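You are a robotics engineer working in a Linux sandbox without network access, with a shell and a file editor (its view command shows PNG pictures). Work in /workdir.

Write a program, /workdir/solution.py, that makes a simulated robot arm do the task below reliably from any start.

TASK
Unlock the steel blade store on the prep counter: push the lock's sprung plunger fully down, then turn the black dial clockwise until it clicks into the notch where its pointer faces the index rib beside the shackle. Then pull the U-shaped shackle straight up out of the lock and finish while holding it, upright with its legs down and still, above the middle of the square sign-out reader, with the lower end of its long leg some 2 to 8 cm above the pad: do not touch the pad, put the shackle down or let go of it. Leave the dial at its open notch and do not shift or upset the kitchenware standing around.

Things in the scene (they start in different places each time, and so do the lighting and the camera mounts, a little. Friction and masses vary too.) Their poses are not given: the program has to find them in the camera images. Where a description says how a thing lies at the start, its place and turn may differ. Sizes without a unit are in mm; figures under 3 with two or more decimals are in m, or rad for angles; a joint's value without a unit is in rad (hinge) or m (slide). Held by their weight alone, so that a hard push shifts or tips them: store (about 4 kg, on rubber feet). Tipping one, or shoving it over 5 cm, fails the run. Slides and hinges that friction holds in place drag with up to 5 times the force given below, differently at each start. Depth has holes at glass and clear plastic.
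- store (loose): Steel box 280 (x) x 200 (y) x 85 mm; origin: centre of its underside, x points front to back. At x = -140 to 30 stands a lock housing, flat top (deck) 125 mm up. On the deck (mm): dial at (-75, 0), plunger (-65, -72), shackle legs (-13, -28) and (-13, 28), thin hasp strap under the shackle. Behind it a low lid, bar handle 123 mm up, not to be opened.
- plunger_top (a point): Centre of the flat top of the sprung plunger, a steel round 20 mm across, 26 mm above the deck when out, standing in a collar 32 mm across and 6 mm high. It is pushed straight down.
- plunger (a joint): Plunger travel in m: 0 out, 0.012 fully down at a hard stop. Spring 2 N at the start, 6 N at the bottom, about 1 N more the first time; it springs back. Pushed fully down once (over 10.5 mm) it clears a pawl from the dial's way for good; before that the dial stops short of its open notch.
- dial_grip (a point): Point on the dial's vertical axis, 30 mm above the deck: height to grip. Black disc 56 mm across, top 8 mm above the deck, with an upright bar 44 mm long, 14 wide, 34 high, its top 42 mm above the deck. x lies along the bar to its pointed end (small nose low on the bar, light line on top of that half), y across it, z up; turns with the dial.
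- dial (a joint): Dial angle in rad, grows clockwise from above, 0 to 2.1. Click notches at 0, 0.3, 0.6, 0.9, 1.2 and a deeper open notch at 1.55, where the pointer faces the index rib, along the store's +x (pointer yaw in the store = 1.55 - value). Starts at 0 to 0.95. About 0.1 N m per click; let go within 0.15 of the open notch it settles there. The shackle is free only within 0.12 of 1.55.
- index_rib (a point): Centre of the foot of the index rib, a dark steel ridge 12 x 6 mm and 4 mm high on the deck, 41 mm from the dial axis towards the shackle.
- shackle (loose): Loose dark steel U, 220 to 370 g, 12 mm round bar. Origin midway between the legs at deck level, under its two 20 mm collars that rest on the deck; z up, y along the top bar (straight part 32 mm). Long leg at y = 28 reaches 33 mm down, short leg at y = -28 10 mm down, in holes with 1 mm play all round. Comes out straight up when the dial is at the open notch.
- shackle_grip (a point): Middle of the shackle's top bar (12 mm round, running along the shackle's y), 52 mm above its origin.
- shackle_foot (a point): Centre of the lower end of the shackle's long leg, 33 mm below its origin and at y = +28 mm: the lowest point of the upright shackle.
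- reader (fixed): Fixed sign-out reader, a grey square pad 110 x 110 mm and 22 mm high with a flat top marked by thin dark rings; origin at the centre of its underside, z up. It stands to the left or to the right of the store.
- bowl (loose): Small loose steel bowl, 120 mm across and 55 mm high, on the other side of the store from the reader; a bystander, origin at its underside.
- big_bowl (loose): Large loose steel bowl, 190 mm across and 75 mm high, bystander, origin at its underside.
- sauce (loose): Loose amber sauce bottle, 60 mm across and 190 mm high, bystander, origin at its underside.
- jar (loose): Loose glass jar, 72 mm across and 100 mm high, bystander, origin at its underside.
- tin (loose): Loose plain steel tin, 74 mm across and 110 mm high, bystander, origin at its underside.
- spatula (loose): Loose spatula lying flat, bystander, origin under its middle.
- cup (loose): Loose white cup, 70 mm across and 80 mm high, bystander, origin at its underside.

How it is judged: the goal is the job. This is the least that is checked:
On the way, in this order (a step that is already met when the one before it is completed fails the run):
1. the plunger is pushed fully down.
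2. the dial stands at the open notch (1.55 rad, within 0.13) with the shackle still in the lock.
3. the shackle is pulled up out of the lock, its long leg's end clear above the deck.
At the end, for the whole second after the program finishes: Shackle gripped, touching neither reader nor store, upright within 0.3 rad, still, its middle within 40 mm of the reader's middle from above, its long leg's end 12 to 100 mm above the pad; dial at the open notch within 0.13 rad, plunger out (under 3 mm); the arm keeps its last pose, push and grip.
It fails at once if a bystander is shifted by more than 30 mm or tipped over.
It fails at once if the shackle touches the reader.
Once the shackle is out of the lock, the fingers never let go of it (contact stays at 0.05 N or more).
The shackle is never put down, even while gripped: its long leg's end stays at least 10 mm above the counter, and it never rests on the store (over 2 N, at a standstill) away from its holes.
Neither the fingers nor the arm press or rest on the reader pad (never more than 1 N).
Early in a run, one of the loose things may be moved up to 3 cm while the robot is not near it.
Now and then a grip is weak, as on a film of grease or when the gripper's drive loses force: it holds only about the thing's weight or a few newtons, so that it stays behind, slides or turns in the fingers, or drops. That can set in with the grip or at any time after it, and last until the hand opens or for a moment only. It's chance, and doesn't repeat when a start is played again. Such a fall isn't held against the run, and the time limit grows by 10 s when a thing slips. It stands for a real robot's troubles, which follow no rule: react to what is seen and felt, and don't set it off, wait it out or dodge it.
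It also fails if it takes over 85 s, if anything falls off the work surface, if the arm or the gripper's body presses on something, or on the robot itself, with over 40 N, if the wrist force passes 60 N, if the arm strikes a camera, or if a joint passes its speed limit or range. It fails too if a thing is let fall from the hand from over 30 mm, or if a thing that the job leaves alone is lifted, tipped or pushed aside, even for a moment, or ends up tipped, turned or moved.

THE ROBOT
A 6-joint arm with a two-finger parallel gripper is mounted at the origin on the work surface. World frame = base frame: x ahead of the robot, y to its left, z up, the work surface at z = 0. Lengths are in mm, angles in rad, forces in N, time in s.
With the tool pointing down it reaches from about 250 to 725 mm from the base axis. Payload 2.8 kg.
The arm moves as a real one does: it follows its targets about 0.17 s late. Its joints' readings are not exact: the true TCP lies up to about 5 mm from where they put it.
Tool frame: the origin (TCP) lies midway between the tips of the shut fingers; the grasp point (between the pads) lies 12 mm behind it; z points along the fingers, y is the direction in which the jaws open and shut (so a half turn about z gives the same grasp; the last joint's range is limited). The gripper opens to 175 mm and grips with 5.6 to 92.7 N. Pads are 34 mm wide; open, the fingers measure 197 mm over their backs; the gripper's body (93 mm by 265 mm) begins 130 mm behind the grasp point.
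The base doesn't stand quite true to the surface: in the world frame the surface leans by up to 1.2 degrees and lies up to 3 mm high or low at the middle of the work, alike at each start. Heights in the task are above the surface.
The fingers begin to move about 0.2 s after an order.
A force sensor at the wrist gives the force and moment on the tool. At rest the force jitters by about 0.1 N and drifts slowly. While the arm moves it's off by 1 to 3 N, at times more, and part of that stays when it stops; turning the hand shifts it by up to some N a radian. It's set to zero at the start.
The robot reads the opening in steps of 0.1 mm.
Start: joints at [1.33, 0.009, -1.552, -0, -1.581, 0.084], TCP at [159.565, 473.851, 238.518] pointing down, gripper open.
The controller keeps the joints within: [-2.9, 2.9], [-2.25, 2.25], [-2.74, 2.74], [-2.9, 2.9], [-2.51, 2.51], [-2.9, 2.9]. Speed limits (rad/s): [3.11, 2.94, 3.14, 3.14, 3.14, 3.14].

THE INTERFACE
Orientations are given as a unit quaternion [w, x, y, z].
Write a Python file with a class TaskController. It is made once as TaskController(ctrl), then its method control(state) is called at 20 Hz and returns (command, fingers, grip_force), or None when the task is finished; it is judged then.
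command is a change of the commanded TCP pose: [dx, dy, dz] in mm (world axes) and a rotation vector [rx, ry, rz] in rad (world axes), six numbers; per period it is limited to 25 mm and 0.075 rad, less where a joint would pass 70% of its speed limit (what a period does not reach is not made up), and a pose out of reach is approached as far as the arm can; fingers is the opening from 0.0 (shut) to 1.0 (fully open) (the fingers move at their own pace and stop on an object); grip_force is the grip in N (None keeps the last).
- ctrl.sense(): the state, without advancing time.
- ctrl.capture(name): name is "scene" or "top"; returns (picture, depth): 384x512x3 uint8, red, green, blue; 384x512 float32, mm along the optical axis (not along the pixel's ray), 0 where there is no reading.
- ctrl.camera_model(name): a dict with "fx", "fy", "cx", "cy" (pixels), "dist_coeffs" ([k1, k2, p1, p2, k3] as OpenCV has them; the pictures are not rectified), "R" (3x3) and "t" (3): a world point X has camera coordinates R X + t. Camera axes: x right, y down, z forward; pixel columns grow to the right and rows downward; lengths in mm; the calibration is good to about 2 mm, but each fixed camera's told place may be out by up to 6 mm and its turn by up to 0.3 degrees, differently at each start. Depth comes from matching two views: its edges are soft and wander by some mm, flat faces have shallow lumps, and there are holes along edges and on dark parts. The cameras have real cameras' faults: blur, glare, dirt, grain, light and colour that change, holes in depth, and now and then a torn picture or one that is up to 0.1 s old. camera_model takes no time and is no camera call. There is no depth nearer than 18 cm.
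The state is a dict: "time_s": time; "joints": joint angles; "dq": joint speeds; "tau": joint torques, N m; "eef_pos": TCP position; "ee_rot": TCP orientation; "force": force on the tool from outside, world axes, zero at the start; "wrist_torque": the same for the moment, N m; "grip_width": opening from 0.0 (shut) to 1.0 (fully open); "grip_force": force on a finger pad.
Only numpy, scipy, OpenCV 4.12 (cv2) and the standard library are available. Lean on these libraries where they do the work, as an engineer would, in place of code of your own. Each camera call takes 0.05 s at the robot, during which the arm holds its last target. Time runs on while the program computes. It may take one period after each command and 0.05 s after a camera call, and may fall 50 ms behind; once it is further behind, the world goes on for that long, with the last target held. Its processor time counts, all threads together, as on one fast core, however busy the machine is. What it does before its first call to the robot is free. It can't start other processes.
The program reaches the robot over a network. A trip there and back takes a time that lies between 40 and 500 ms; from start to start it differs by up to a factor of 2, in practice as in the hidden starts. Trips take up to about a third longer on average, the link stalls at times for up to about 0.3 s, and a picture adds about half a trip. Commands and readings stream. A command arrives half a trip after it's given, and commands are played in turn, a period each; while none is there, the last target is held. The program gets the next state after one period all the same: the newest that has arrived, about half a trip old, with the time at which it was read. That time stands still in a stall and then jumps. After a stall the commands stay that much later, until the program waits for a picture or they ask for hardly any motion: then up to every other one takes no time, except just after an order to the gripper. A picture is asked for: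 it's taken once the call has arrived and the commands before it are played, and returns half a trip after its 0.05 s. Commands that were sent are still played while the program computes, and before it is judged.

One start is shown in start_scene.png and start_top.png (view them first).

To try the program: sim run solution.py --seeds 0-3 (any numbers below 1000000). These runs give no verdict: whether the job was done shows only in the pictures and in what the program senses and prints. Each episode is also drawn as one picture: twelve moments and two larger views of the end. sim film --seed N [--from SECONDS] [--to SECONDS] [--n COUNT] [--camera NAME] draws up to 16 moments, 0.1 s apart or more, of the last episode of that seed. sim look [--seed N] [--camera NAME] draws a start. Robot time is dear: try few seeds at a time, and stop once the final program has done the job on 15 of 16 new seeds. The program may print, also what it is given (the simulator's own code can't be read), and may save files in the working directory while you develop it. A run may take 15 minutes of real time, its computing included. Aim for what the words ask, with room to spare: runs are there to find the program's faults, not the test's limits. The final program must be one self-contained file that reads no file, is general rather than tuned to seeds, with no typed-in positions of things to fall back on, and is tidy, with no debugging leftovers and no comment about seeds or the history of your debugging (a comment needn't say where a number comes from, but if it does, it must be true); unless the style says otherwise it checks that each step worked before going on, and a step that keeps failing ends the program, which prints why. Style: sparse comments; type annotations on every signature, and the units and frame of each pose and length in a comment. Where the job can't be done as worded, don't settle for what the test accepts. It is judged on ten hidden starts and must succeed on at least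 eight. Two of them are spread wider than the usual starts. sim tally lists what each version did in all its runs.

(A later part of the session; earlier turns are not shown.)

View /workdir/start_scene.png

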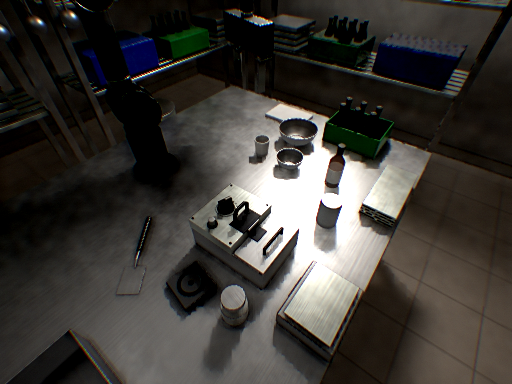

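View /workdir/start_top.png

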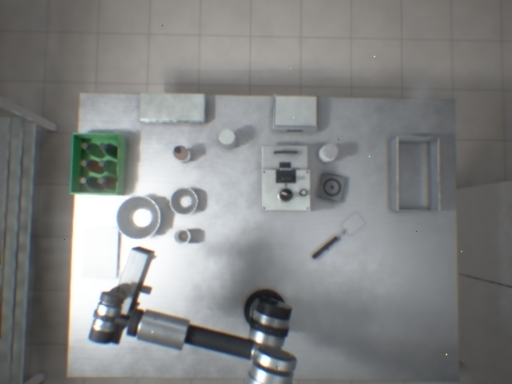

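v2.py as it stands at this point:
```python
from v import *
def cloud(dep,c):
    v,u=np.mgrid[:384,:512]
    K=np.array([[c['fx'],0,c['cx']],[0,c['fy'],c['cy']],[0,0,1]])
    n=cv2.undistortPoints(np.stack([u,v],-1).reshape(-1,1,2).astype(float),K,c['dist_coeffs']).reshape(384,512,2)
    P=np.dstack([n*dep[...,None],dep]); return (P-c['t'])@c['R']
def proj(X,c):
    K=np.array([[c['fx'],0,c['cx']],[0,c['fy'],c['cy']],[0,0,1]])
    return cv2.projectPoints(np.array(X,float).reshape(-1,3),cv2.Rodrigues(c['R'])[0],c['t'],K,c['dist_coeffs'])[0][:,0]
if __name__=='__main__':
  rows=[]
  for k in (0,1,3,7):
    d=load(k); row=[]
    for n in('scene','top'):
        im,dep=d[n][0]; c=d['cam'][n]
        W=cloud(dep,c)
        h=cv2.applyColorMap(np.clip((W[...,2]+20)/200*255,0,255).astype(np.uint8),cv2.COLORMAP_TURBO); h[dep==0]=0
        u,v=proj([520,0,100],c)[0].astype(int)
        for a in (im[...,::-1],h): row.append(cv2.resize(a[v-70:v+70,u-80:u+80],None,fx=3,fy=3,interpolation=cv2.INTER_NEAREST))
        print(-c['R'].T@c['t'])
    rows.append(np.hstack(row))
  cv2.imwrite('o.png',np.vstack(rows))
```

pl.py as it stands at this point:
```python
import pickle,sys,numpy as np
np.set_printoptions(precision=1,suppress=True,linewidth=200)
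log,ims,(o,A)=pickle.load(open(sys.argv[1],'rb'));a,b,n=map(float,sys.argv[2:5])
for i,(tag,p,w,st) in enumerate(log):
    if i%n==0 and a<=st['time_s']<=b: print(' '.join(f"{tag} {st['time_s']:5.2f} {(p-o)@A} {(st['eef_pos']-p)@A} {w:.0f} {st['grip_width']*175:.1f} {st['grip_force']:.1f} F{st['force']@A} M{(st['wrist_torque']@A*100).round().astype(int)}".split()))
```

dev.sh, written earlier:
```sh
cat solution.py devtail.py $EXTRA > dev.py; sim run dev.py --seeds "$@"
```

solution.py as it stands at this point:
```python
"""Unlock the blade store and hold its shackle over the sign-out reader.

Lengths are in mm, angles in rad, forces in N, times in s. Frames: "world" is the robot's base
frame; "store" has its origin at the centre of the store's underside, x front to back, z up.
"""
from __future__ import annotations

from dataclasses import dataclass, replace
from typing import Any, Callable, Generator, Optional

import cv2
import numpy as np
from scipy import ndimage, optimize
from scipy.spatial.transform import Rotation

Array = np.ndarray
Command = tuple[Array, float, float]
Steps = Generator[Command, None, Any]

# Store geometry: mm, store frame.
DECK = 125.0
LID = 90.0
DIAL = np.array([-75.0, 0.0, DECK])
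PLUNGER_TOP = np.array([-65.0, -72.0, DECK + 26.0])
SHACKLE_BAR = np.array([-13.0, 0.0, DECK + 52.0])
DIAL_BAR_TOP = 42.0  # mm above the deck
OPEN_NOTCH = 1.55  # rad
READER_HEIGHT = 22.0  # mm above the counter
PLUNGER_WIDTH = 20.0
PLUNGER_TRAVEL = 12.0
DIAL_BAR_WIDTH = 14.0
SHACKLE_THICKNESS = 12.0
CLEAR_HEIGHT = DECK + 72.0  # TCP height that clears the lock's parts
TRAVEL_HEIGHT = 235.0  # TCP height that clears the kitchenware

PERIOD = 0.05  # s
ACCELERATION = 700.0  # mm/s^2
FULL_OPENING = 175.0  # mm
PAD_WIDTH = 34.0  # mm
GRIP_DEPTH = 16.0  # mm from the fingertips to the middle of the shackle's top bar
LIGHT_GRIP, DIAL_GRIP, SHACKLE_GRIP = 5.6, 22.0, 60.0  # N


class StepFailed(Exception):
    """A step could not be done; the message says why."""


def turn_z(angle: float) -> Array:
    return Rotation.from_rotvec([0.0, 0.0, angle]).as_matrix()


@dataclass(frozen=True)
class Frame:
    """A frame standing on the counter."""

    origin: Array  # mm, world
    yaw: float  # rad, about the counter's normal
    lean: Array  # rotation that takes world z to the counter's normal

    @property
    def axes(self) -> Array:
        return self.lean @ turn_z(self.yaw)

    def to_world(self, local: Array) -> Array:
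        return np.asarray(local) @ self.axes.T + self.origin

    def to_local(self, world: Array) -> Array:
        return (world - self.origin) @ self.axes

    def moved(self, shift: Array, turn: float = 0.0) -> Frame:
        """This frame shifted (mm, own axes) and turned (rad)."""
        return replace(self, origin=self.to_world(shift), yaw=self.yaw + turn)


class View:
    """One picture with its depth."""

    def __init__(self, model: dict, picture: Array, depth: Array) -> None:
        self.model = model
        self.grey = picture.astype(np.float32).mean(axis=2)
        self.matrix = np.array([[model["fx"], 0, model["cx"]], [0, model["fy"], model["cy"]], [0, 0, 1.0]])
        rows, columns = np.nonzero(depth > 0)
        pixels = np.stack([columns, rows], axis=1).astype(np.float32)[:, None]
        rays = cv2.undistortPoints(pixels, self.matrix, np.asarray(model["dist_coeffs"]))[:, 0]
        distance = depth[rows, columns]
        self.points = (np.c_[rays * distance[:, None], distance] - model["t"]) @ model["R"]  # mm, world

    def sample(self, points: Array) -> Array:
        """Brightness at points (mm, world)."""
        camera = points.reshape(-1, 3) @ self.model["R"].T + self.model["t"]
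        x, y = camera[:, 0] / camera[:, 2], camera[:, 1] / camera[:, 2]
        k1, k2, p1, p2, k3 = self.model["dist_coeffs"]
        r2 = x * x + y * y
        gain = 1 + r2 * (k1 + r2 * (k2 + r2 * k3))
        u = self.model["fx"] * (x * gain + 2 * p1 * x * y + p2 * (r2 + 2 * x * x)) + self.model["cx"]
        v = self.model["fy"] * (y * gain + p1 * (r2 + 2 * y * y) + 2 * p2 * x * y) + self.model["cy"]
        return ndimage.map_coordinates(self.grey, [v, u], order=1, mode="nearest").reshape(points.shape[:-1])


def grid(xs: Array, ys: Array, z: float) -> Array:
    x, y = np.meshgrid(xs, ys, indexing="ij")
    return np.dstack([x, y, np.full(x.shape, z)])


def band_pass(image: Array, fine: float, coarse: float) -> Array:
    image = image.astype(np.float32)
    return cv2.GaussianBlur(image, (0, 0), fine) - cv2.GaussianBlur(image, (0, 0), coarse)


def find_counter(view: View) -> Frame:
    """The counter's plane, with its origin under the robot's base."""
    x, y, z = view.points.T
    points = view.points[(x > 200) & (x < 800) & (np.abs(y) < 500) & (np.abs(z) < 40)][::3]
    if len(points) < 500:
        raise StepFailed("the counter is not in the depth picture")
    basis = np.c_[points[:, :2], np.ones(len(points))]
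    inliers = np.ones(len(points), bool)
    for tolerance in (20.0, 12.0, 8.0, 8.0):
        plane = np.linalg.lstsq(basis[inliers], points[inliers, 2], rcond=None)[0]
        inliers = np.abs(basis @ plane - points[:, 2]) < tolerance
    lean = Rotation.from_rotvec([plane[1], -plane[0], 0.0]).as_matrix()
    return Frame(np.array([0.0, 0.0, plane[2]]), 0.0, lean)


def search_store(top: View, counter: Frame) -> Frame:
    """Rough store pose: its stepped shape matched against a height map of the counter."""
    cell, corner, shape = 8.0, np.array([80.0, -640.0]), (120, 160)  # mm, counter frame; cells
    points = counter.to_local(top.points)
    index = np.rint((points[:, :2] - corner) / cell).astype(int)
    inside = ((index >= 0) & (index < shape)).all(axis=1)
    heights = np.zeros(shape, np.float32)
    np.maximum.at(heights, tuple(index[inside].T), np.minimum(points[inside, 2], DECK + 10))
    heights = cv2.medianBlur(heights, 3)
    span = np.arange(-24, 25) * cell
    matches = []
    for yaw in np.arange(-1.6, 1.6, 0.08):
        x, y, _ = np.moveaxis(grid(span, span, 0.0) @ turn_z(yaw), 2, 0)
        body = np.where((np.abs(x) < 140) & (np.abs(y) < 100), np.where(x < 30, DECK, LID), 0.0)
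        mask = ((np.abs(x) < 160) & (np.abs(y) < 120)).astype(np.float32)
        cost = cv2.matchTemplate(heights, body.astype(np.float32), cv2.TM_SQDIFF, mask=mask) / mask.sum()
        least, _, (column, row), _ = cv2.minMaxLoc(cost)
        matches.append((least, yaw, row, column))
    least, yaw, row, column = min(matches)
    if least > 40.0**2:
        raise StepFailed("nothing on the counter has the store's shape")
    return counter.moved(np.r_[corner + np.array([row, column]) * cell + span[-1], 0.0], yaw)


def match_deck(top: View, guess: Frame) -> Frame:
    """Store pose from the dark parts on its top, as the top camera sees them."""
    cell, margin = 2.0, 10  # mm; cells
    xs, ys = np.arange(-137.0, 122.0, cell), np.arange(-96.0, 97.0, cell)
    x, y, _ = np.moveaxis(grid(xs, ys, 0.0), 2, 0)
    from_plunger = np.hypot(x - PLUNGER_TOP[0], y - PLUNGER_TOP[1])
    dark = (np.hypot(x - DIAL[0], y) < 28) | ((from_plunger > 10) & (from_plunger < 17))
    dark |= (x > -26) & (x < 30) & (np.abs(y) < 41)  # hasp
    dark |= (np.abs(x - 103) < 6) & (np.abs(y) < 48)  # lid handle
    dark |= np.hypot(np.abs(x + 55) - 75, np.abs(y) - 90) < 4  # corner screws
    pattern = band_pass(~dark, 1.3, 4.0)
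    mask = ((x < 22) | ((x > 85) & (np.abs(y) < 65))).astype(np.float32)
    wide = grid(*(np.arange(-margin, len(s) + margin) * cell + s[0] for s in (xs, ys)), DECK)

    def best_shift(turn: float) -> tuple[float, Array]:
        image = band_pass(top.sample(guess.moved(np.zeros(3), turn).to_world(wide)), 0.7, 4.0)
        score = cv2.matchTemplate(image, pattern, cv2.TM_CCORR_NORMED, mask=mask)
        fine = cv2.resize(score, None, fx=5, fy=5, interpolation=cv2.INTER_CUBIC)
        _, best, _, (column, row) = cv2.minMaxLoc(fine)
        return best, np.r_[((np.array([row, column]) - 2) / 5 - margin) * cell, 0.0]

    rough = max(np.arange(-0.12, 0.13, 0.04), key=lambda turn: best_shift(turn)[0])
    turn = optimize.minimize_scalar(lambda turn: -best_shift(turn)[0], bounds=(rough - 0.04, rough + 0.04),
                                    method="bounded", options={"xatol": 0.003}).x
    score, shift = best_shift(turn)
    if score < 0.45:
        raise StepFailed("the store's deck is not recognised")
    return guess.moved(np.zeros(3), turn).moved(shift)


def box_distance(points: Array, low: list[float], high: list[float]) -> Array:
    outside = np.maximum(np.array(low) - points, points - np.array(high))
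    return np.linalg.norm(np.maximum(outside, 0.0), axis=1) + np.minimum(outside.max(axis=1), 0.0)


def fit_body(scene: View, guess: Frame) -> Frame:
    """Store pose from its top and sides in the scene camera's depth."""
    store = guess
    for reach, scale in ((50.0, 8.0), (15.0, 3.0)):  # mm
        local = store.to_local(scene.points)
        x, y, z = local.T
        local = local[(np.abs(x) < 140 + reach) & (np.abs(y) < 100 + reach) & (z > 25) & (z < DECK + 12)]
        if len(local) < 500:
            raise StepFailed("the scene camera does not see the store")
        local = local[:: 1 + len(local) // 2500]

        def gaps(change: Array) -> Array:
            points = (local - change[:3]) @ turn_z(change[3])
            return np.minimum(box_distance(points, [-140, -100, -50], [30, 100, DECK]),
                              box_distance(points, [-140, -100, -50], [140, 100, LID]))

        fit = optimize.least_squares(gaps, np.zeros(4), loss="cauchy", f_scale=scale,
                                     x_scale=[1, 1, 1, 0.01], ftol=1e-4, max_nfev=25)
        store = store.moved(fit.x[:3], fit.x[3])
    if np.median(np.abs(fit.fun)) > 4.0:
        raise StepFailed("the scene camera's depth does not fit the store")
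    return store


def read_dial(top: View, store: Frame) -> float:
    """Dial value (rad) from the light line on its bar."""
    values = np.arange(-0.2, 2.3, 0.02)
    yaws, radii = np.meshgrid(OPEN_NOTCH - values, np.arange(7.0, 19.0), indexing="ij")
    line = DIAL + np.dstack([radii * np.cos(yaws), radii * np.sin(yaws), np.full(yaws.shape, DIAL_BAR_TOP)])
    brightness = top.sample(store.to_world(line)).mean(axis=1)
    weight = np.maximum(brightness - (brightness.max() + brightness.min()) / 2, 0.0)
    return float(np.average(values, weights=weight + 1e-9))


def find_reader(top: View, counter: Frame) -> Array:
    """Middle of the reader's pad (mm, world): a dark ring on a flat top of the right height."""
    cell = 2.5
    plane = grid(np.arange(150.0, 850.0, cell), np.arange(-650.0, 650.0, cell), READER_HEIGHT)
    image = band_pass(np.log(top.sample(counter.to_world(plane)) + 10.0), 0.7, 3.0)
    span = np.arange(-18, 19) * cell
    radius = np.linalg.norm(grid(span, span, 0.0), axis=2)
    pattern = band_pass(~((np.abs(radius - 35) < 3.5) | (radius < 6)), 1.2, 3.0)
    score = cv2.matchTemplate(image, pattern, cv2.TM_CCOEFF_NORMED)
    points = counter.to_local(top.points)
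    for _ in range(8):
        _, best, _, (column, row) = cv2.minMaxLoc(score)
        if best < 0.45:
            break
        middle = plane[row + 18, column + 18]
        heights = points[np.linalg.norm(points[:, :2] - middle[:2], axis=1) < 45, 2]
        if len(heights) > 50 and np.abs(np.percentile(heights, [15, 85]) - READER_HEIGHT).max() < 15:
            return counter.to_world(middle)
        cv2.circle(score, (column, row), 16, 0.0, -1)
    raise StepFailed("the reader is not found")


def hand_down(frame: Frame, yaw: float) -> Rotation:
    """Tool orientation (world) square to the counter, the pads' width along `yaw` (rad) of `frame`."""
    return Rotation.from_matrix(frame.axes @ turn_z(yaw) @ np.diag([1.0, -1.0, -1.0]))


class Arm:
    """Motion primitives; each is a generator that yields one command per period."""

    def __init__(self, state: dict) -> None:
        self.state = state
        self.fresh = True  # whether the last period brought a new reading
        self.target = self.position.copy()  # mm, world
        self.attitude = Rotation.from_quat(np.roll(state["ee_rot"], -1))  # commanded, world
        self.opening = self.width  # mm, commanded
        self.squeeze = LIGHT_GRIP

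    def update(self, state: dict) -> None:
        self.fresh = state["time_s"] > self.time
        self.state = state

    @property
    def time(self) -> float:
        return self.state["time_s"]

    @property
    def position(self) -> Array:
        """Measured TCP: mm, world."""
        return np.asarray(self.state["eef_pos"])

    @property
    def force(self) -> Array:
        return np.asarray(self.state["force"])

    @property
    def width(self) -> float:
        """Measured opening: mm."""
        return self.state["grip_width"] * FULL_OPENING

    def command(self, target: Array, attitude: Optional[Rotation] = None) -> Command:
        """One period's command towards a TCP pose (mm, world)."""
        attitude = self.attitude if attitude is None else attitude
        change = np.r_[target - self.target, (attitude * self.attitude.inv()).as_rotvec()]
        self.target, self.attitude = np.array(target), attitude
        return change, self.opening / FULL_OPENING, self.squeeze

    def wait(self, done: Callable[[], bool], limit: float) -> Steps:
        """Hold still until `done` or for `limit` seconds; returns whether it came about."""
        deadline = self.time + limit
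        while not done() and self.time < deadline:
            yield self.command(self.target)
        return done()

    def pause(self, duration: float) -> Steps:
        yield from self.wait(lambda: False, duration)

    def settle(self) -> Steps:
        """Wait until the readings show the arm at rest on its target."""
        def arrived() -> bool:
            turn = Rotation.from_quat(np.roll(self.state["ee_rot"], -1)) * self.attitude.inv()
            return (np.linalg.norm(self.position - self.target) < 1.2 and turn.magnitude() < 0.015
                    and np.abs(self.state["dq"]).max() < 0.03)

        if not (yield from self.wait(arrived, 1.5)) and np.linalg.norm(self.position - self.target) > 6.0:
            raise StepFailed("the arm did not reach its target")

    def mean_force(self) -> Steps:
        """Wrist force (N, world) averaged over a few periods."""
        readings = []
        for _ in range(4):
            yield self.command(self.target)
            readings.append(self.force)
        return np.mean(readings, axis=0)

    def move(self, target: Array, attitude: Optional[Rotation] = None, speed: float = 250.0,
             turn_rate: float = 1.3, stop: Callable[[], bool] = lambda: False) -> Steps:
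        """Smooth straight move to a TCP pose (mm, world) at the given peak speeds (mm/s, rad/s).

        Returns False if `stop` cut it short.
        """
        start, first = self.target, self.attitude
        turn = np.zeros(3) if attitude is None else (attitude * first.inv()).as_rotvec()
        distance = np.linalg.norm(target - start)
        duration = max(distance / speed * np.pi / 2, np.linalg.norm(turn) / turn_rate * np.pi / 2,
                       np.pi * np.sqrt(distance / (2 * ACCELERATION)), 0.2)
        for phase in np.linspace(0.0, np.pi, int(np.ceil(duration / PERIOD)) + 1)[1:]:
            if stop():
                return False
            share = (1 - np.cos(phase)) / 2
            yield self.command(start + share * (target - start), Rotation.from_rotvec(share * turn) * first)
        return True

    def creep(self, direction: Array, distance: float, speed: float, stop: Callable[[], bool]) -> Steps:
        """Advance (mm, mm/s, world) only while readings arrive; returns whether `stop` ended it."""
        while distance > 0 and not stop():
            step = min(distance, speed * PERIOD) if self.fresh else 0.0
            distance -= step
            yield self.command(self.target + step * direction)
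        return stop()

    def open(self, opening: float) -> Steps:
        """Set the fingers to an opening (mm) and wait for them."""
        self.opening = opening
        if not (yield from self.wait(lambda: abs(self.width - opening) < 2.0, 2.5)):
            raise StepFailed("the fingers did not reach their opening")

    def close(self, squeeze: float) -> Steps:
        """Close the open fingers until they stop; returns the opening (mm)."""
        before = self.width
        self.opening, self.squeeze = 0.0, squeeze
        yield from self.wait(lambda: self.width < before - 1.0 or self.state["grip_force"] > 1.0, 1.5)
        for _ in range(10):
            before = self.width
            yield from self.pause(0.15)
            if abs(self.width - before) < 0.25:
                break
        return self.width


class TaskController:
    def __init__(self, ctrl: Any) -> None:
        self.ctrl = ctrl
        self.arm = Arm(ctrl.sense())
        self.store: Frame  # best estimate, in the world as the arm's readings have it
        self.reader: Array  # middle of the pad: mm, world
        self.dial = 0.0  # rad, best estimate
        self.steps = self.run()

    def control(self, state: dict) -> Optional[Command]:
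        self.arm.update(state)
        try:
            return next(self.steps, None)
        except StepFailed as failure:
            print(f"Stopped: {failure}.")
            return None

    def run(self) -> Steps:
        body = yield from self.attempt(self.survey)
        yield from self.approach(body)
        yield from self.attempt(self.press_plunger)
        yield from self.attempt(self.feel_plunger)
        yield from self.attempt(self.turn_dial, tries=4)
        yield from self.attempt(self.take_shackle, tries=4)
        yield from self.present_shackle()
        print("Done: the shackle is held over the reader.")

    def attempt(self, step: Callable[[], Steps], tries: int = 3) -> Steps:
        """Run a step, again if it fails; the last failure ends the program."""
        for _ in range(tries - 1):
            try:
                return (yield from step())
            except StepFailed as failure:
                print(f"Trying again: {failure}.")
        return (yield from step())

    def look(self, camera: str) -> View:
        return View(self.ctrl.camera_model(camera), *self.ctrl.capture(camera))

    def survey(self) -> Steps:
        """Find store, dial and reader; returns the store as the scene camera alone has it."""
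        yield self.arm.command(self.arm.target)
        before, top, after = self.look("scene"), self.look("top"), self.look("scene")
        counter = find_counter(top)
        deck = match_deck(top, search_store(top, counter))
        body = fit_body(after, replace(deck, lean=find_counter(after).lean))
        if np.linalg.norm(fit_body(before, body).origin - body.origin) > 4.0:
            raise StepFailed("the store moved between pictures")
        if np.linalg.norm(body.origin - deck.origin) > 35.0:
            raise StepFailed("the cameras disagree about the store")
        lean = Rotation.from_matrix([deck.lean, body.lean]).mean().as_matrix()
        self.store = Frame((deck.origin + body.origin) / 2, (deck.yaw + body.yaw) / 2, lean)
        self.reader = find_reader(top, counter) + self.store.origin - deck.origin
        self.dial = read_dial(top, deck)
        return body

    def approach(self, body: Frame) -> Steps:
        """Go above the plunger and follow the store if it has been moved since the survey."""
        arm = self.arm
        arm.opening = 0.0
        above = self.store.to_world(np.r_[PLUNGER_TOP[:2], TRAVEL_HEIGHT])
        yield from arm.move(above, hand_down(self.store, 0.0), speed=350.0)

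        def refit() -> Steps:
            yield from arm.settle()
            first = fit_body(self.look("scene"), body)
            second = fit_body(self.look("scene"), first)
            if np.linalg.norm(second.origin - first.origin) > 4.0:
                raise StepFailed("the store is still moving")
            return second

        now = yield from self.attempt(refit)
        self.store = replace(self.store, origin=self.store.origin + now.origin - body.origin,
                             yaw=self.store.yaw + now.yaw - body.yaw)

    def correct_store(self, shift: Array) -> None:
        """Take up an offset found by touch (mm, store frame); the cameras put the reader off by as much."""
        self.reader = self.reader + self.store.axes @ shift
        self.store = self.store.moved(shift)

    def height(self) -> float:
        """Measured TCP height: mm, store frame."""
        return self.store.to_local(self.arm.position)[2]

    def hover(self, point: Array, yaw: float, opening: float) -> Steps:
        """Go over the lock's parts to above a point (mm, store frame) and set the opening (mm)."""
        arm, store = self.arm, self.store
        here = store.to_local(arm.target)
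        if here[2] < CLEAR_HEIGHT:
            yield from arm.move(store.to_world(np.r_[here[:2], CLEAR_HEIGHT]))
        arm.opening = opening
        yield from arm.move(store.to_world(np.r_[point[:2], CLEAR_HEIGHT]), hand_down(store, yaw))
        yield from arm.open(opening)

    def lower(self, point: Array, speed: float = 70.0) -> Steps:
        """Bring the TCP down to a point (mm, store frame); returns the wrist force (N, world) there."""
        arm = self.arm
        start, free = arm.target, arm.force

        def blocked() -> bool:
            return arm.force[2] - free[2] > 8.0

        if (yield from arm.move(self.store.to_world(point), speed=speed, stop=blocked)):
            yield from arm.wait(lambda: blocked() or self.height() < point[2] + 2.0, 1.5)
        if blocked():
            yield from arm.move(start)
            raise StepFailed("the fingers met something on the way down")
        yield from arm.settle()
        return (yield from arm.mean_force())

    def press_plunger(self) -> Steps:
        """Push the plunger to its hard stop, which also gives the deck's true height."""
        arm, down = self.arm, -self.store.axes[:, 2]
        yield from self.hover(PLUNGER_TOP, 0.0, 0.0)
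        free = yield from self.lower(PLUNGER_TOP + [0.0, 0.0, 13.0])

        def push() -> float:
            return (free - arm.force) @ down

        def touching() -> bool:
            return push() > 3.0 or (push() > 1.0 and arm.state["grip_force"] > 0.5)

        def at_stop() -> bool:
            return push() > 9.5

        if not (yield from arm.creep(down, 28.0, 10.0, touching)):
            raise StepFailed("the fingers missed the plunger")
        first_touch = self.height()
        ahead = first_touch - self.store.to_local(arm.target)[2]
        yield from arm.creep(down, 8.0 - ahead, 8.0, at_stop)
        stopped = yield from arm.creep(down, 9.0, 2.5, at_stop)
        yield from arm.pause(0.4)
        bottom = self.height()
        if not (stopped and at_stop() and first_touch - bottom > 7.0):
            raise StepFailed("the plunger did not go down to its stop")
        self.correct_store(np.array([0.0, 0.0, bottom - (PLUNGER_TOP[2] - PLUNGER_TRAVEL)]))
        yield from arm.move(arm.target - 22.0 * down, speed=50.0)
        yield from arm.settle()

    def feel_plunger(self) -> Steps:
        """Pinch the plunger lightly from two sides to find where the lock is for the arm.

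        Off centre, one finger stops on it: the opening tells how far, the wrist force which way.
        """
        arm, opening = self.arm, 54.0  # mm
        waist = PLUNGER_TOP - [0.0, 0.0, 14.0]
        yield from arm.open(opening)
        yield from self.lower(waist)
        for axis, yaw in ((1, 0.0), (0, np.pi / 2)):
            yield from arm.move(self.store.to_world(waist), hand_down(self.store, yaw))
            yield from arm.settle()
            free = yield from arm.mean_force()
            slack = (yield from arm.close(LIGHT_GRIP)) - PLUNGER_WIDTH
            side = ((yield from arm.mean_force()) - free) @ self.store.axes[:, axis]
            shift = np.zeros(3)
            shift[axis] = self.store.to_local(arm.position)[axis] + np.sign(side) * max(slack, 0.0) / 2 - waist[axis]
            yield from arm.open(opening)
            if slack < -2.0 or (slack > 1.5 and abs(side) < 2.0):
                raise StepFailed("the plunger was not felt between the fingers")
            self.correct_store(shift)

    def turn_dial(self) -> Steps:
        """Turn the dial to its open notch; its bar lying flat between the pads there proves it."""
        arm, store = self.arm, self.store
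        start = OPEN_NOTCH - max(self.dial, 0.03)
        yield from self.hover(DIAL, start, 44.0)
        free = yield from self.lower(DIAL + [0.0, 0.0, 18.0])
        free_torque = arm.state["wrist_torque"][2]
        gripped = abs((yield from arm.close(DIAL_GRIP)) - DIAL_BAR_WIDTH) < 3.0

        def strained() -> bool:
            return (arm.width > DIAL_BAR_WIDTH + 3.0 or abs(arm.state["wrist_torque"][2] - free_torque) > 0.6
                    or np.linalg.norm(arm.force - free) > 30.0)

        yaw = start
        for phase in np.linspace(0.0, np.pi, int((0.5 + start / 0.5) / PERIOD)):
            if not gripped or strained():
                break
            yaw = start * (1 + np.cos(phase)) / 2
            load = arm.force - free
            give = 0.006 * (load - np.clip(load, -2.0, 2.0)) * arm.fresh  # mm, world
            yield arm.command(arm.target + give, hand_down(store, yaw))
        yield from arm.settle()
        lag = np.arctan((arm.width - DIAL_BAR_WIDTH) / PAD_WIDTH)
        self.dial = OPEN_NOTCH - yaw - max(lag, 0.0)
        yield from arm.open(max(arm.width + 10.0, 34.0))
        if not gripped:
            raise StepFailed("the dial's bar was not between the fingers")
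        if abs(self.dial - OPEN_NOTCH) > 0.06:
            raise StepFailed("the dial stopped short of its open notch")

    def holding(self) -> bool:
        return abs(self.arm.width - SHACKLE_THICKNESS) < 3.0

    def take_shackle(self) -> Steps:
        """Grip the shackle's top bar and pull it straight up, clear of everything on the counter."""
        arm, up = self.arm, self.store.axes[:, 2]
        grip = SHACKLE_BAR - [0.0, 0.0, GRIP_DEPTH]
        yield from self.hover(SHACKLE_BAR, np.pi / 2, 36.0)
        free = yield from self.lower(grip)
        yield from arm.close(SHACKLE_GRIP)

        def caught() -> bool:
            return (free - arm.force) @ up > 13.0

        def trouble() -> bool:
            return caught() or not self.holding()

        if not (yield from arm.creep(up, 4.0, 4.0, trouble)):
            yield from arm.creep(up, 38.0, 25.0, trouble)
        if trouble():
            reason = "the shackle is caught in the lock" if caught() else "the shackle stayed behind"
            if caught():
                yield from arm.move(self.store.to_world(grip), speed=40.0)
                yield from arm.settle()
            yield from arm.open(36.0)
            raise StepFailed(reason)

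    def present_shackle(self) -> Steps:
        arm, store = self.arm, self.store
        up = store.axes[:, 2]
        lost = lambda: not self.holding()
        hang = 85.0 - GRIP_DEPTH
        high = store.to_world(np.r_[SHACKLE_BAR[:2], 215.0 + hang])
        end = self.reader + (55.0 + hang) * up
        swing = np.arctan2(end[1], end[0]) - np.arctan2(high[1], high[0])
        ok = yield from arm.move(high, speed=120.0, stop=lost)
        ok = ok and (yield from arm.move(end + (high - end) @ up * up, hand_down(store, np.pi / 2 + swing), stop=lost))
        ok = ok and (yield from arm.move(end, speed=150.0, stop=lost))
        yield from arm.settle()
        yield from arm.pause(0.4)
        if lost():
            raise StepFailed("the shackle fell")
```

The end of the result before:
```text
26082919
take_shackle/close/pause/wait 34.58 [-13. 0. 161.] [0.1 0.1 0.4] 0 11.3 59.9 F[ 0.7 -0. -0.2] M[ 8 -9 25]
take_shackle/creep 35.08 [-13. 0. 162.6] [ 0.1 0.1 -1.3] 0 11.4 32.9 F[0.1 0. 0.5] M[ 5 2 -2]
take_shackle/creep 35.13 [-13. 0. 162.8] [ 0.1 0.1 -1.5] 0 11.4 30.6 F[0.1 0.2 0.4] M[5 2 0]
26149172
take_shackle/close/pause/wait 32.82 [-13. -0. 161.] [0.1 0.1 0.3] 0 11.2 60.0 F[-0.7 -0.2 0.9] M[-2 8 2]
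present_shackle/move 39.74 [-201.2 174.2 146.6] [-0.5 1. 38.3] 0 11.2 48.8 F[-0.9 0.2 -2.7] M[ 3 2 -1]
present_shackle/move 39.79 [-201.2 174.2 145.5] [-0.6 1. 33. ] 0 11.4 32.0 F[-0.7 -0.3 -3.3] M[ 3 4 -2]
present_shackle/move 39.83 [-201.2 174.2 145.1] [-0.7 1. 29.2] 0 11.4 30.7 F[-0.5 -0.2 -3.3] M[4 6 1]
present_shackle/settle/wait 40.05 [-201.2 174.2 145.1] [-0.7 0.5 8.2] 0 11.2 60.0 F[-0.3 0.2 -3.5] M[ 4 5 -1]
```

```bash
cd /workdir; python3 - <<'E'
s=open('solution.py').read()
i=s.index('    def holding(self)')
s=s[:i]+'''    def holding(self) -> bool:
        return abs(self.arm.width - SHACKLE_THICKNESS) < 3.0

    def weak(self) -> bool:
        return self.arm.state["grip_force"] < 0.8 * SHACKLE_GRIP

    def lost(self) -> bool:
        """Whether the carried shackle has left the fingers; a weakening grip is tightened."""
        if self.weak() and self.arm.squeeze < FULL_GRIP:
            print("The grip has weakened: squeezing harder.")
            self.arm.squeeze = FULL_GRIP
        return not self.holding()

    def take_shackle(self) -> Steps:
        """Grip the shackle's top bar and draw its legs up their holes."""
        arm, up = self.arm, self.store.axes[:, 2]
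        grip = SHACKLE_BAR - [0.0, 0.0, GRIP_DEPTH]
        yield from self.hover(SHACKLE_BAR, np.pi / 2, 34.0)
        free = yield from self.lower(grip)
        yield from arm.close(SHACKLE_GRIP)

        def trouble() -> Optional[str]:
            if not self.holding():
                return "the shackle is not between the fingers"
            if (free - arm.force) @ up > 13.0:
                return "the shackle is caught in the lock"
            return "the grip on the shackle is weak" if self.weak() else None

        reason = (yield from arm.creep(up, 4.0, 4.0, trouble)) or (yield from arm.creep(up, 22.0, 30.0, trouble))
        if reason:
            if self.holding():
                yield from arm.move(self.store.to_world(grip + [0.0, 0.0, 1.5]), speed=40.0)
                yield from arm.settle()
            yield from arm.open(34.0)
            raise StepFailed(reason)

    def present_shackle(self) -> Steps:
        arm, store = self.arm, self.store
        up = store.axes[:, 2]
        lost = self.lost
        hang = 85.0 - GRIP_DEPTH
        high = store.to_world(np.r_[SHACKLE_BAR[:2], 220.0 + hang])
        end = self.reader + (60.0 + hang) * up
        swing = np.arctan2(end[1], end[0]) - np.arctan2(high[1], high[0])
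        ok = yield from arm.move(high, speed=120.0, stop=lost)
        ok = ok and (yield from arm.move(end + (high - end) @ up * up, hand_down(store, np.pi / 2 + swing), stop=lost))
        ok = ok and (yield from arm.move(end, speed=150.0, stop=lost))
        yield from arm.settle()
        yield from arm.wait(lost, 0.3)
        if lost():
            raise StepFailed("the shackle fell")
'''
s=s.replace('GRIP_DEPTH = 16.0','GRIP_DEPTH = 28.0').replace('SHACKLE_GRIP = 5.6, 22.0, 60.0','SHACKLE_GRIP, FULL_GRIP = 5.6, 22.0, 40.0, 92.7')
open('solution.py','w').write(s)
E
cat > drop.py <<'E'

_B2=TaskController
class TaskController(_B2):
    def lost(s):
        if not hasattr(s,'t0'):
            s.t0=s.arm.time;s.when=[1.0,1.6,2.9,3.3][int(abs(s.store.yaw)*1000)%1+s.k]
        if s.arm.time-s.t0>s.when: s.arm.opening=15.
        return super().lost() or s.arm.width>13
    def __init__(s,c):
        super().__init__(c)
        for k in range(4):
            try: os.mkdir(f'data/lock{k}');s.k=k;break
            except FileExistsError: pass
    def present_shackle(s):
        try: yield from super().present_shackle()
        except StepFailed: pass
        print('drop',s.k,s.store.to_local(s.arm.position))
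        a=s.arm
        yield from a.move(np.r_[a.target[:2],290]);yield from a.move(np.array([250,330,290.]),hand_down(s.store,1.5));yield from a.settle()
        s.look('top');s.look('top')
E
EXTRA=drop.py sh dev.sh 12-15 | grep -v -e drawn -e survey -e shift
```

```text
seed 12: ran (43.97 s, 0.24 s of it while the program computed)
  peaks (forces smoothed over 0.04 s; joint_speed as a share of its limit): {'wrist_N': 15.25, 'joint_speed': 0.45}
  printed:
      approach ->3.5s peakF 2 w 0.5 dial 0.92 yaw -0.22 [565.1 168.4  -3.5] rd [ 429.  -227.4   22.6]
      press_plunger ->11.6s peakF 15 w 0.5 
      feel_plunger ->19.5s peakF 19 w 52.5 
      turn_dial ->26.4s peakF 10 w 32.5 
      take_shackle ->33.4s peakF 4 w 10.5 
    The grip has weakened: squeezing harder.
    drop 2 [ -41.8 -379.9  277.6]
    Done: the shackle is held over the reader.
      present_shackle ->41.8s peakF 5 w 15.0 
       data/r26368036.pkl
seed 13: ran (46.75 s, 0.23 s of it while the program computed)
  peaks (forces smoothed over 0.04 s; joint_speed as a share of its limit): {'wrist_N': 15.88, 'joint_speed': 0.44}
  printed:
      approach ->4.1s peakF 3 w 0.5 dial 0.80 yaw -0.16 [701.1 144.    3.6] rd [ 485.1 -334.5   31.8]
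      press_plunger ->13.1s peakF 16 w 0.5 
      feel_plunger ->21.1s peakF 12 w 52.7 
      turn_dial ->28.5s peakF 7 w 32.2 
      take_shackle ->35.2s peakF 3 w 10.5 
    The grip has weakened: squeezing harder.
    drop 3 [-119.7 -444.8  277.6]
    Done: the shackle is held over the reader.
      present_shackle ->44.5s peakF 4 w 15.0 
       data/r26368078.pkl
seed 14: ran (45.27 s, 0.23 s of it while the program computed)
  peaks (forces smoothed over 0.04 s; joint_speed as a share of its limit): {'wrist_N': 16.55, 'joint_speed': 0.41}
  printed:
      approach ->4.7s peakF 2 w 0.5 dial 0.52 yaw 0.25 [477.7 -81.7  11.8] rd [ 560.3 -257.7   37.9]
      press_plunger ->14.3s peakF 17 w 0.5 
      feel_plunger ->22.5s peakF 15 w 52.1 
      turn_dial ->30.1s peakF 5 w 32.2 
      take_shackle ->37.0s peakF 4 w 10.5 
    The grip has weakened: squeezing harder.
    drop 0 [ -9.9 -10.8 276.7]
    Done: the shackle is held over the reader.
      present_shackle ->42.7s peakF 4 w 15.0 
       data/r26368033.pkl
seed 15: ran (46.32 s, 0.27 s of it while the program computed)
  peaks (forces smoothed over 0.04 s; joint_speed as a share of its limit): {'wrist_N': 17.05, 'joint_speed': 0.41}
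  printed:
      approach ->4.9s peakF 3 w 0.5 dial 0.48 yaw -0.05 [ 551.3 -120.1   12.5] rd [492.  292.6  27.3]
      press_plunger ->14.7s peakF 18 w 0.5 
      feel_plunger ->22.8s peakF 19 w 52.1 
      turn_dial ->30.5s peakF 7 w 33.3 
      take_shackle ->37.5s peakF 3 w 10.5 
    The grip has weakened: squeezing harder.
    drop 1 [-26.8  85.2 277.5]
    Done: the shackle is held over the reader.
      present_shackle ->43.8s peakF 3 w 15.0 
       data/r26368034.pkl
4 run
```

```bash
cd /workdir; cat > cr2.py <<'E'
import pickle,sys
from v2 import *
rows=[]
for f in sys.argv[1:]:
    log,ims,(o,A)=pickle.load(open(f,'rb'));row=[]
    P=[st['eef_pos'] for tag,p,w,st in log if tag.startswith('present') and w==15][0]*[1,1,.2]
    for t,tag,c,m,im,dep in ims[-2:]:
        W=cloud(dep,m);h=cv2.applyColorMap(np.clip((W[...,2]+20)/200*255,0,255).astype(np.uint8),cv2.COLORMAP_TURBO); h[dep==0]=0
        u,v=proj(P,m)[0].astype(int)
        for a in ((255*(im[...,::-1]/255)**.7).astype(np.uint8),h):
            a=np.pad(a,((70,70),(80,80),(0,0)));row.append(cv2.resize(a[v:v+140,u:u+160],None,fx=3,fy=3,interpolation=cv2.INTER_CUBIC))
    rows.append(np.hstack(row))
cv2.imwrite('o.png',np.vstack(rows))
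E
python3 cr2.py data/r263680{33,34,36,78}.pkl; python3 pl.py data/r26368033.pkl 34.5 39 3
```

View /workdir/o.png

```text
take_shackle/close/wait 34.56 [-13. -0. 149.] [0.2 0.1 0.4] 0 34.0 0.0 F[0.4 0. 0. ] M[ 6 -2 0]
take_shackle/close/wait 34.72 [-13. -0. 149.] [0.1 0.1 0.4] 0 34.0 0.0 F[ 0.5 -0.1 -0. ] M[ 6 -2 -1]
take_shackle/close/pause/wait 34.84 [-13. -0. 149.] [0.1 0.1 0.4] 0 32.2 0.0 F[ 0.6 -0.1 -0.2] M[4 0 2]
take_shackle/close/pause/wait 35.01 [-13. -0. 149.] [0.1 0.1 0.3] 0 10.5 40.0 F[0.4 0.1 2.6] M[9 1 3]
take_shackle/close/pause/wait 35.15 [-13. -0. 149.] [0.1 0.1 0.3] 0 10.5 40.0 F[0.4 0. 2.6] M[9 2 3]
take_shackle/creep 35.28 [-13. -0. 149.6] [ 0.1 0.1 -0.3] 0 10.5 40.0 F[0.5 0.1 2.6] M[9 2 4]
take_shackle/creep 35.44 [-13. -0. 150.2] [ 0.1 0.1 -0.9] 0 10.5 40.0 F[0.5 0. 2.6] M[10 1 3]
take_shackle/creep 35.60 [-13. -0. 150.8] [ 0.1 0.1 -1.5] 0 10.5 40.0 F[0.5 0.1 2.6] M[10 2 2]
take_shackle/creep 35.77 [-13. -0. 151.4] [ 0.1 0.1 -2.1] 0 10.5 40.0 F[0.4 0.1 2.7] M[8 1 3]
take_shackle/creep 35.87 [-13. -0. 152.] [ 0.1 0.1 -2.7] 0 10.5 40.0 F[0.4 0.1 2.6] M[8 1 3]
take_shackle/creep 36.06 [-13. -0. 152.6] [-0.5 0.3 -3.1] 0 10.5 40.0 F[ 0.3 0.2 -3.6] M[5 4 0]
take_shackle/creep 36.22 [-13. -0. 154.5] [-0.3 0.2 -3.9] 0 10.5 40.0 F[ 0.4 0.1 -3.4] M[ 5 0 -1]
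take_shackle/creep 36.36 [-13. -0. 159.] [-0.2 0.1 -7.7] 0 10.5 40.0 F[ 0.2 0.3 -3.3] M[ 6 -3 -2]
take_shackle/creep 36.50 [-13. -0. 163.5] [ -0.2 0.1 -11.6] 0 10.5 40.0 F[ 0.3 0.2 -3.9] M[5 0 0]
take_shackle/creep 36.64 [-13. -0. 168.] [ -0.3 0.1 -13.6] 0 10.5 40.0 F[ 0. -0. -4.1] M[6 1 1]
take_shackle/creep 36.82 [-13. -0. 172.5] [ 0. -0.1 -12.6] 0 10.5 40.0 F[ 0.2 0.4 -3.3] M[4 2 0]
present_shackle/present_shackle/move 36.95 [-13. -0. 175.3] [ 0. -0.2 -11.4] 0 10.5 40.0 F[ 0.1 0.1 -3.4] M[ 3 -1 1]
present_shackle/present_shackle/move 37.10 [-13. -0. 180.4] [ -0. -0.3 -12. ] 0 10.5 40.0 F[ 0.2 -0.4 -3.8] M[ 5 -1 1]
present_shackle/present_shackle/move 37.27 [-13. -0. 191.] [ -0. -0.4 -17.7] 0 10.5 40.0 F[-0.2 -0.3 -3.3] M[5 1 2]
present_shackle/present_shackle/move 37.41 [-13. -0. 205.8] [ -0.2 -0.4 -29.6] 0 10.5 40.0 F[ 0.4 -0.1 -3.9] M[3 1 0]
present_shackle/present_shackle/move 37.56 [-13. -0. 223.] [ -0.4 -0.4 -40.8] 0 10.5 40.0 F[ 0.3 -0.3 -4. ] M[4 0 1]
present_shackle/present_shackle/move 37.71 [-13. -0. 240.6] [ -0.3 -0.6 -47.3] 0 10.5 40.0 F[ 0.5 0.4 -3.7] M[4 0 0]
present_shackle/present_shackle/move 37.83 [-13. -0. 256.5] [ -0. -0.4 -51.7] 0 10.5 40.0 F[ 0.1 -0.4 -3.8] M[6 1 0]
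present_shackle/present_shackle/move 37.97 [-13. -0. 268.6] [ 0.2 -0.2 -48.1] 15 10.5 40.0 F[ 1. -0.5 -3. ] M[5 1 1]
present_shackle/present_shackle/move 38.16 [-13. -0. 275.6] [ 0.3 -0.1 -33.1] 15 10.5 40.0 F[ 0.6 0.1 -2.8] M[5 0 0]
present_shackle/present_shackle/move 38.32 [-12.8 -0.8 277. ] [ 0.2 0.6 -17.9] 15 10.5 40.0 F[-0.4 0.1 -3.3] M[ 5 -1 0]
present_shackle/present_shackle/move 38.46 [-10. -11.8 277. ] [-2.7 11.7 -6.6] 15 12.1 0.0 F[ 0.8 -0. 0.2] M[5 0 1]
present_shackle/present_shackle/settle/wait 38.62 [-10. -11.8 277. ] [-2.6 11.7 -0.5] 15 14.8 0.0 F[0.1 0.1 0.3] M[ 4 0 -2]
present_shackle/present_shackle/settle/wait 38.76 [-10. -11.8 277. ] [-1.6 10.4 0.5] 15 15.0 0.0 F[ 0.4 1. -0.4] M[18 0 0]
present_shackle/present_shackle/settle/wait 38.91 [-10. -11.8 277. ] [0.1 3.2 0.1] 15 15.0 0.0 F[ 0.2 -0.1 -0.1] M[-2 -3 -2]
```

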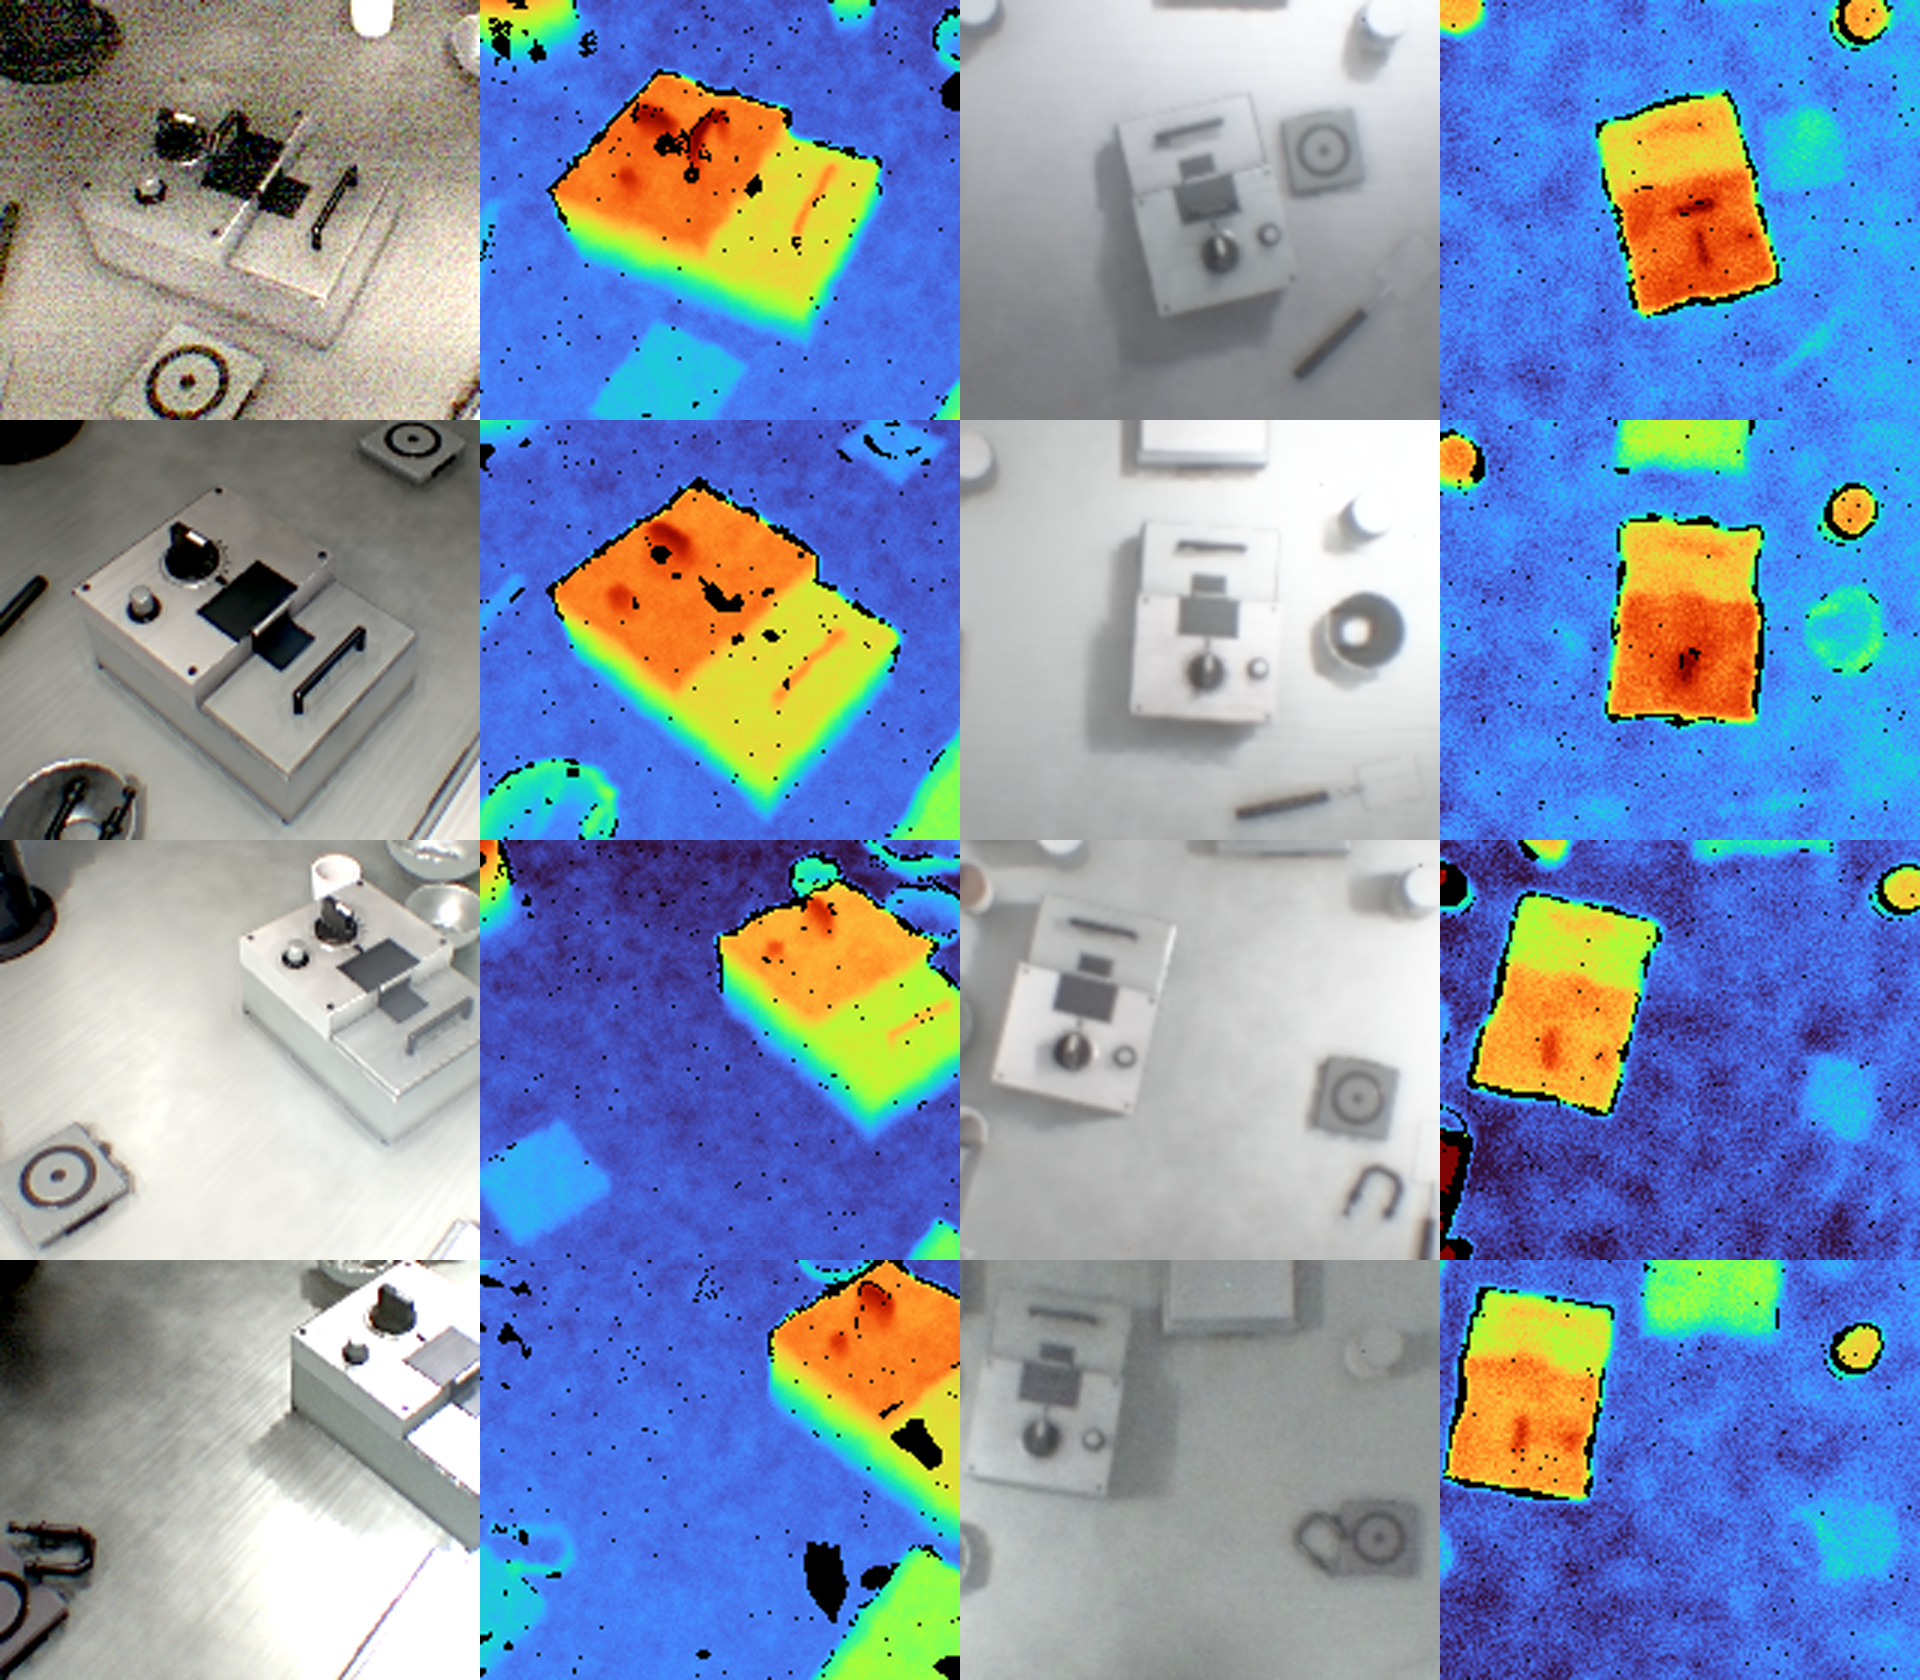

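```bash
cd /workdir; cat > t2.py <<'E'
import pickle,glob,re
src=open('solution.py').read().replace("    if score < 0.45:","    SC.append(round(score,2))\n    if score < 0.45:").replace("            return counter.to_world(middle)","            SC.append(round(best,2));return counter.to_world(middle)")
import types,sys;M=types.ModuleType('m');sys.modules['m']=M;M.SC=SC=[];exec(src,M.__dict__);globals().update({k:v for k,v in M.__dict__.items() if k[0]!='_'})
np.set_printoptions(precision=1,suppress=True,linewidth=200)
Q=[];P=[]
for f in sorted(glob.glob('data/r*.pkl')):
    log,ims,(o,A)=pickle.load(open(f,'rb'));V=[View(*i[3:]) for i in ims];SC.clear()
    c=find_counter(V[1]);d=match_deck(V[1],search_store(V[1],c));r=find_reader(V[1],c);c2=find_counter(V[2]);b=fit_body(V[2],replace(d,lean=c2.lean));b2=fit_body(V[3],b)
    try: r2=find_reader(V[2],c2)-r
    except StepFailed: r2=None
    def cnt(v):
        L=b2.to_local(v.points)-SHACKLE_BAR;return (np.abs(L)<[12,30,14]).all(1).sum()
    print(f[5:14],SC,'dis',b.origin-d.origin,'moved',b2.origin-b.origin,round(b2.yaw-b.yaw,3),'r2',r2,'bar',[int(cnt(V[i])) for i in (0,2,3,4,-2)],'q3max',round(max(s['joints'][2] for *_,s in log),2),'q6',round(min(s['joints'][5] for *_,s in log),2))
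    Q+=[s['joints'] for *_,s in log[::10]];P+=[s['eef_pos'] for *_,s in log[::10]]
Q=np.array(Q);P=np.array(P);a=Q[:,1];b=Q[:,1]+Q[:,2]
rr=P[:,0]*np.cos(Q[:,0])+P[:,1]*np.sin(Q[:,0]);B=np.c_[np.sin(a),np.cos(a),np.sin(b),np.cos(b),np.ones(len(a))]
for y in(rr,P[:,2]): w=np.linalg.lstsq(B,y,rcond=None)[0];print(w,np.std(B@w-y))
E
python3 t2.py
```

```text
r26082896 [0.74, 0.9, 0.93] dis [-2.4  6.2  7.3] moved [-0.2  0.2 -0.3] -0.003 r2 [-2.5  2.5  5.8] bar [47, 37, 25, 27, 0] q3max -1.08 q6 -1.77
r26082919 [0.74, 0.89, 0.93] dis [-6.4 -1.  11.7] moved [0.3 0.4 0.3] -0.009 r2 [-4.9 -2.5  9.4] bar [52, 59, 60, 46, 0] q3max -0.84 q6 -1.54
r26082922 [0.73, 0.91, 0.87] dis [  4.7 -10.9  -0.7] moved [ 0.2 -0.   0.1] -0.003 r2 [  5. -10.  -3.] bar [22, 28, 24, 26, 0] q3max -0.49 q6 -1.65
r26082938 [0.74, 0.91, 0.92] dis [-11.1   5.   -5.2] moved [-0.2  0.1 -0.1] 0.001 r2 [-12.4   2.3 -10. ] bar [29, 39, 33, 40, 0] q3max -0.83 q6 -1.35
r26148830 [0.73, 0.9, 0.89] dis [ 0.5 -2.5  2.2] moved [ 0.2  0.1 -0.6] -0.003 r2 [ 2.6 -2.5  0.3] bar [50, 53, 44, 46, 0] q3max -0.97 q6 -1.47
r26148973 [0.76, 0.91, 0.87] dis [ 0.5  7.5 -1.9] moved [-0.6 -0.3 -0.1] -0.006 r2 [-0.   9.9 -2.1] bar [52, 46, 39, 30, 0] q3max -1.08 q6 -2.15
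r26149018 [0.71, 0.89, 0.62] dis [0.1 1.6 8.2] moved [-0.3 -0.7  0.4] 0.005 r2 [ 5.  -0.   5.8] bar [37, 34, 35, 28, 0] q3max -0.84 q6 -1.94
r26149172 [0.75, 0.91] dis [-3.8  3.7  1.4] moved [ 0.1 -0.1  0.3] 0.002 r2 None bar [29, 21, 14, 29, 0] q3max -1.2 q6 -1.08
r26196487 [0.79, 0.91] dis [ 4.1  1.5 -9. ] moved [-0.2 -0.  -0.3] -0.01 r2 None bar [35, 35, 26, 43, 0] q3max -1.09 q6 -1.29
r26198112 [0.79, 0.88, 0.9] dis [-10.5   0.7  -1.5] moved [0.3 0.5 0. ] -0.005 r2 [-10.   -2.7  -5.2] bar [42, 45, 53, 58, 0] q3max -1.19 q6 -1.87
r26203000 [0.68, 0.92, 0.91] dis [3.1 1.8 4. ] moved [ 0.   0.6 -0.1] 0.001 r2 [5.  2.6 1.2] bar [47, 51, 46, 44, 0] q3max -0.76 q6 -1.23
r26227912 [0.8, 0.89, 0.79] dis [ 3.5 -3.8  2.4] moved [ 0.4 -0.5 -0.5] -0.002 r2 [ 7.5 -7.5  1.2] bar [28, 35, 38, 11, 0] q3max -1.09 q6 -1.26
r26368033 [0.71, 0.89, 0.95] dis [ 0.8 -1.4 -5.6] moved [-0.1 -0.   0. ] 0.0 r2 [-0.  -2.6 -8.4] bar [39, 41, 44, 41, 43] q3max -1.51 q6 -2.09
r26368034 [0.74, 0.89, 0.92] dis [ 4.1 -5.5 -9.2] moved [-0.5 -0.4 -0.5] 0.002 r2 [  4.9  -5.  -10.8] bar [44, 42, 61, 46, 0] q3max -1.32 q6 -1.8
r26368036 [0.74, 0.83, 0.95] dis [-1.4 -5.5  0.6] moved [ 0.2 -0.7 -0.1] 0.0 r2 [ 0.1 -4.8  1. ] bar [41, 27, 24, 28, 0] q3max -1.26 q6 -1.02
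r26368078 [0.75, 0.87, 0.94] dis [-9.2 -5.   5.8] moved [ 0.1  0.  -0.2] -0.0 r2 [-7.4 -2.5  5.5] bar [39, 38, 33, 37, 0] q3max -0.7 q6 -1.19
[306.5 -43.9 -12.9  24.2 525.4] 3.063761548654382
[-914.   697.9  211.8  478.8 -260.8] 10.262846761535256
```

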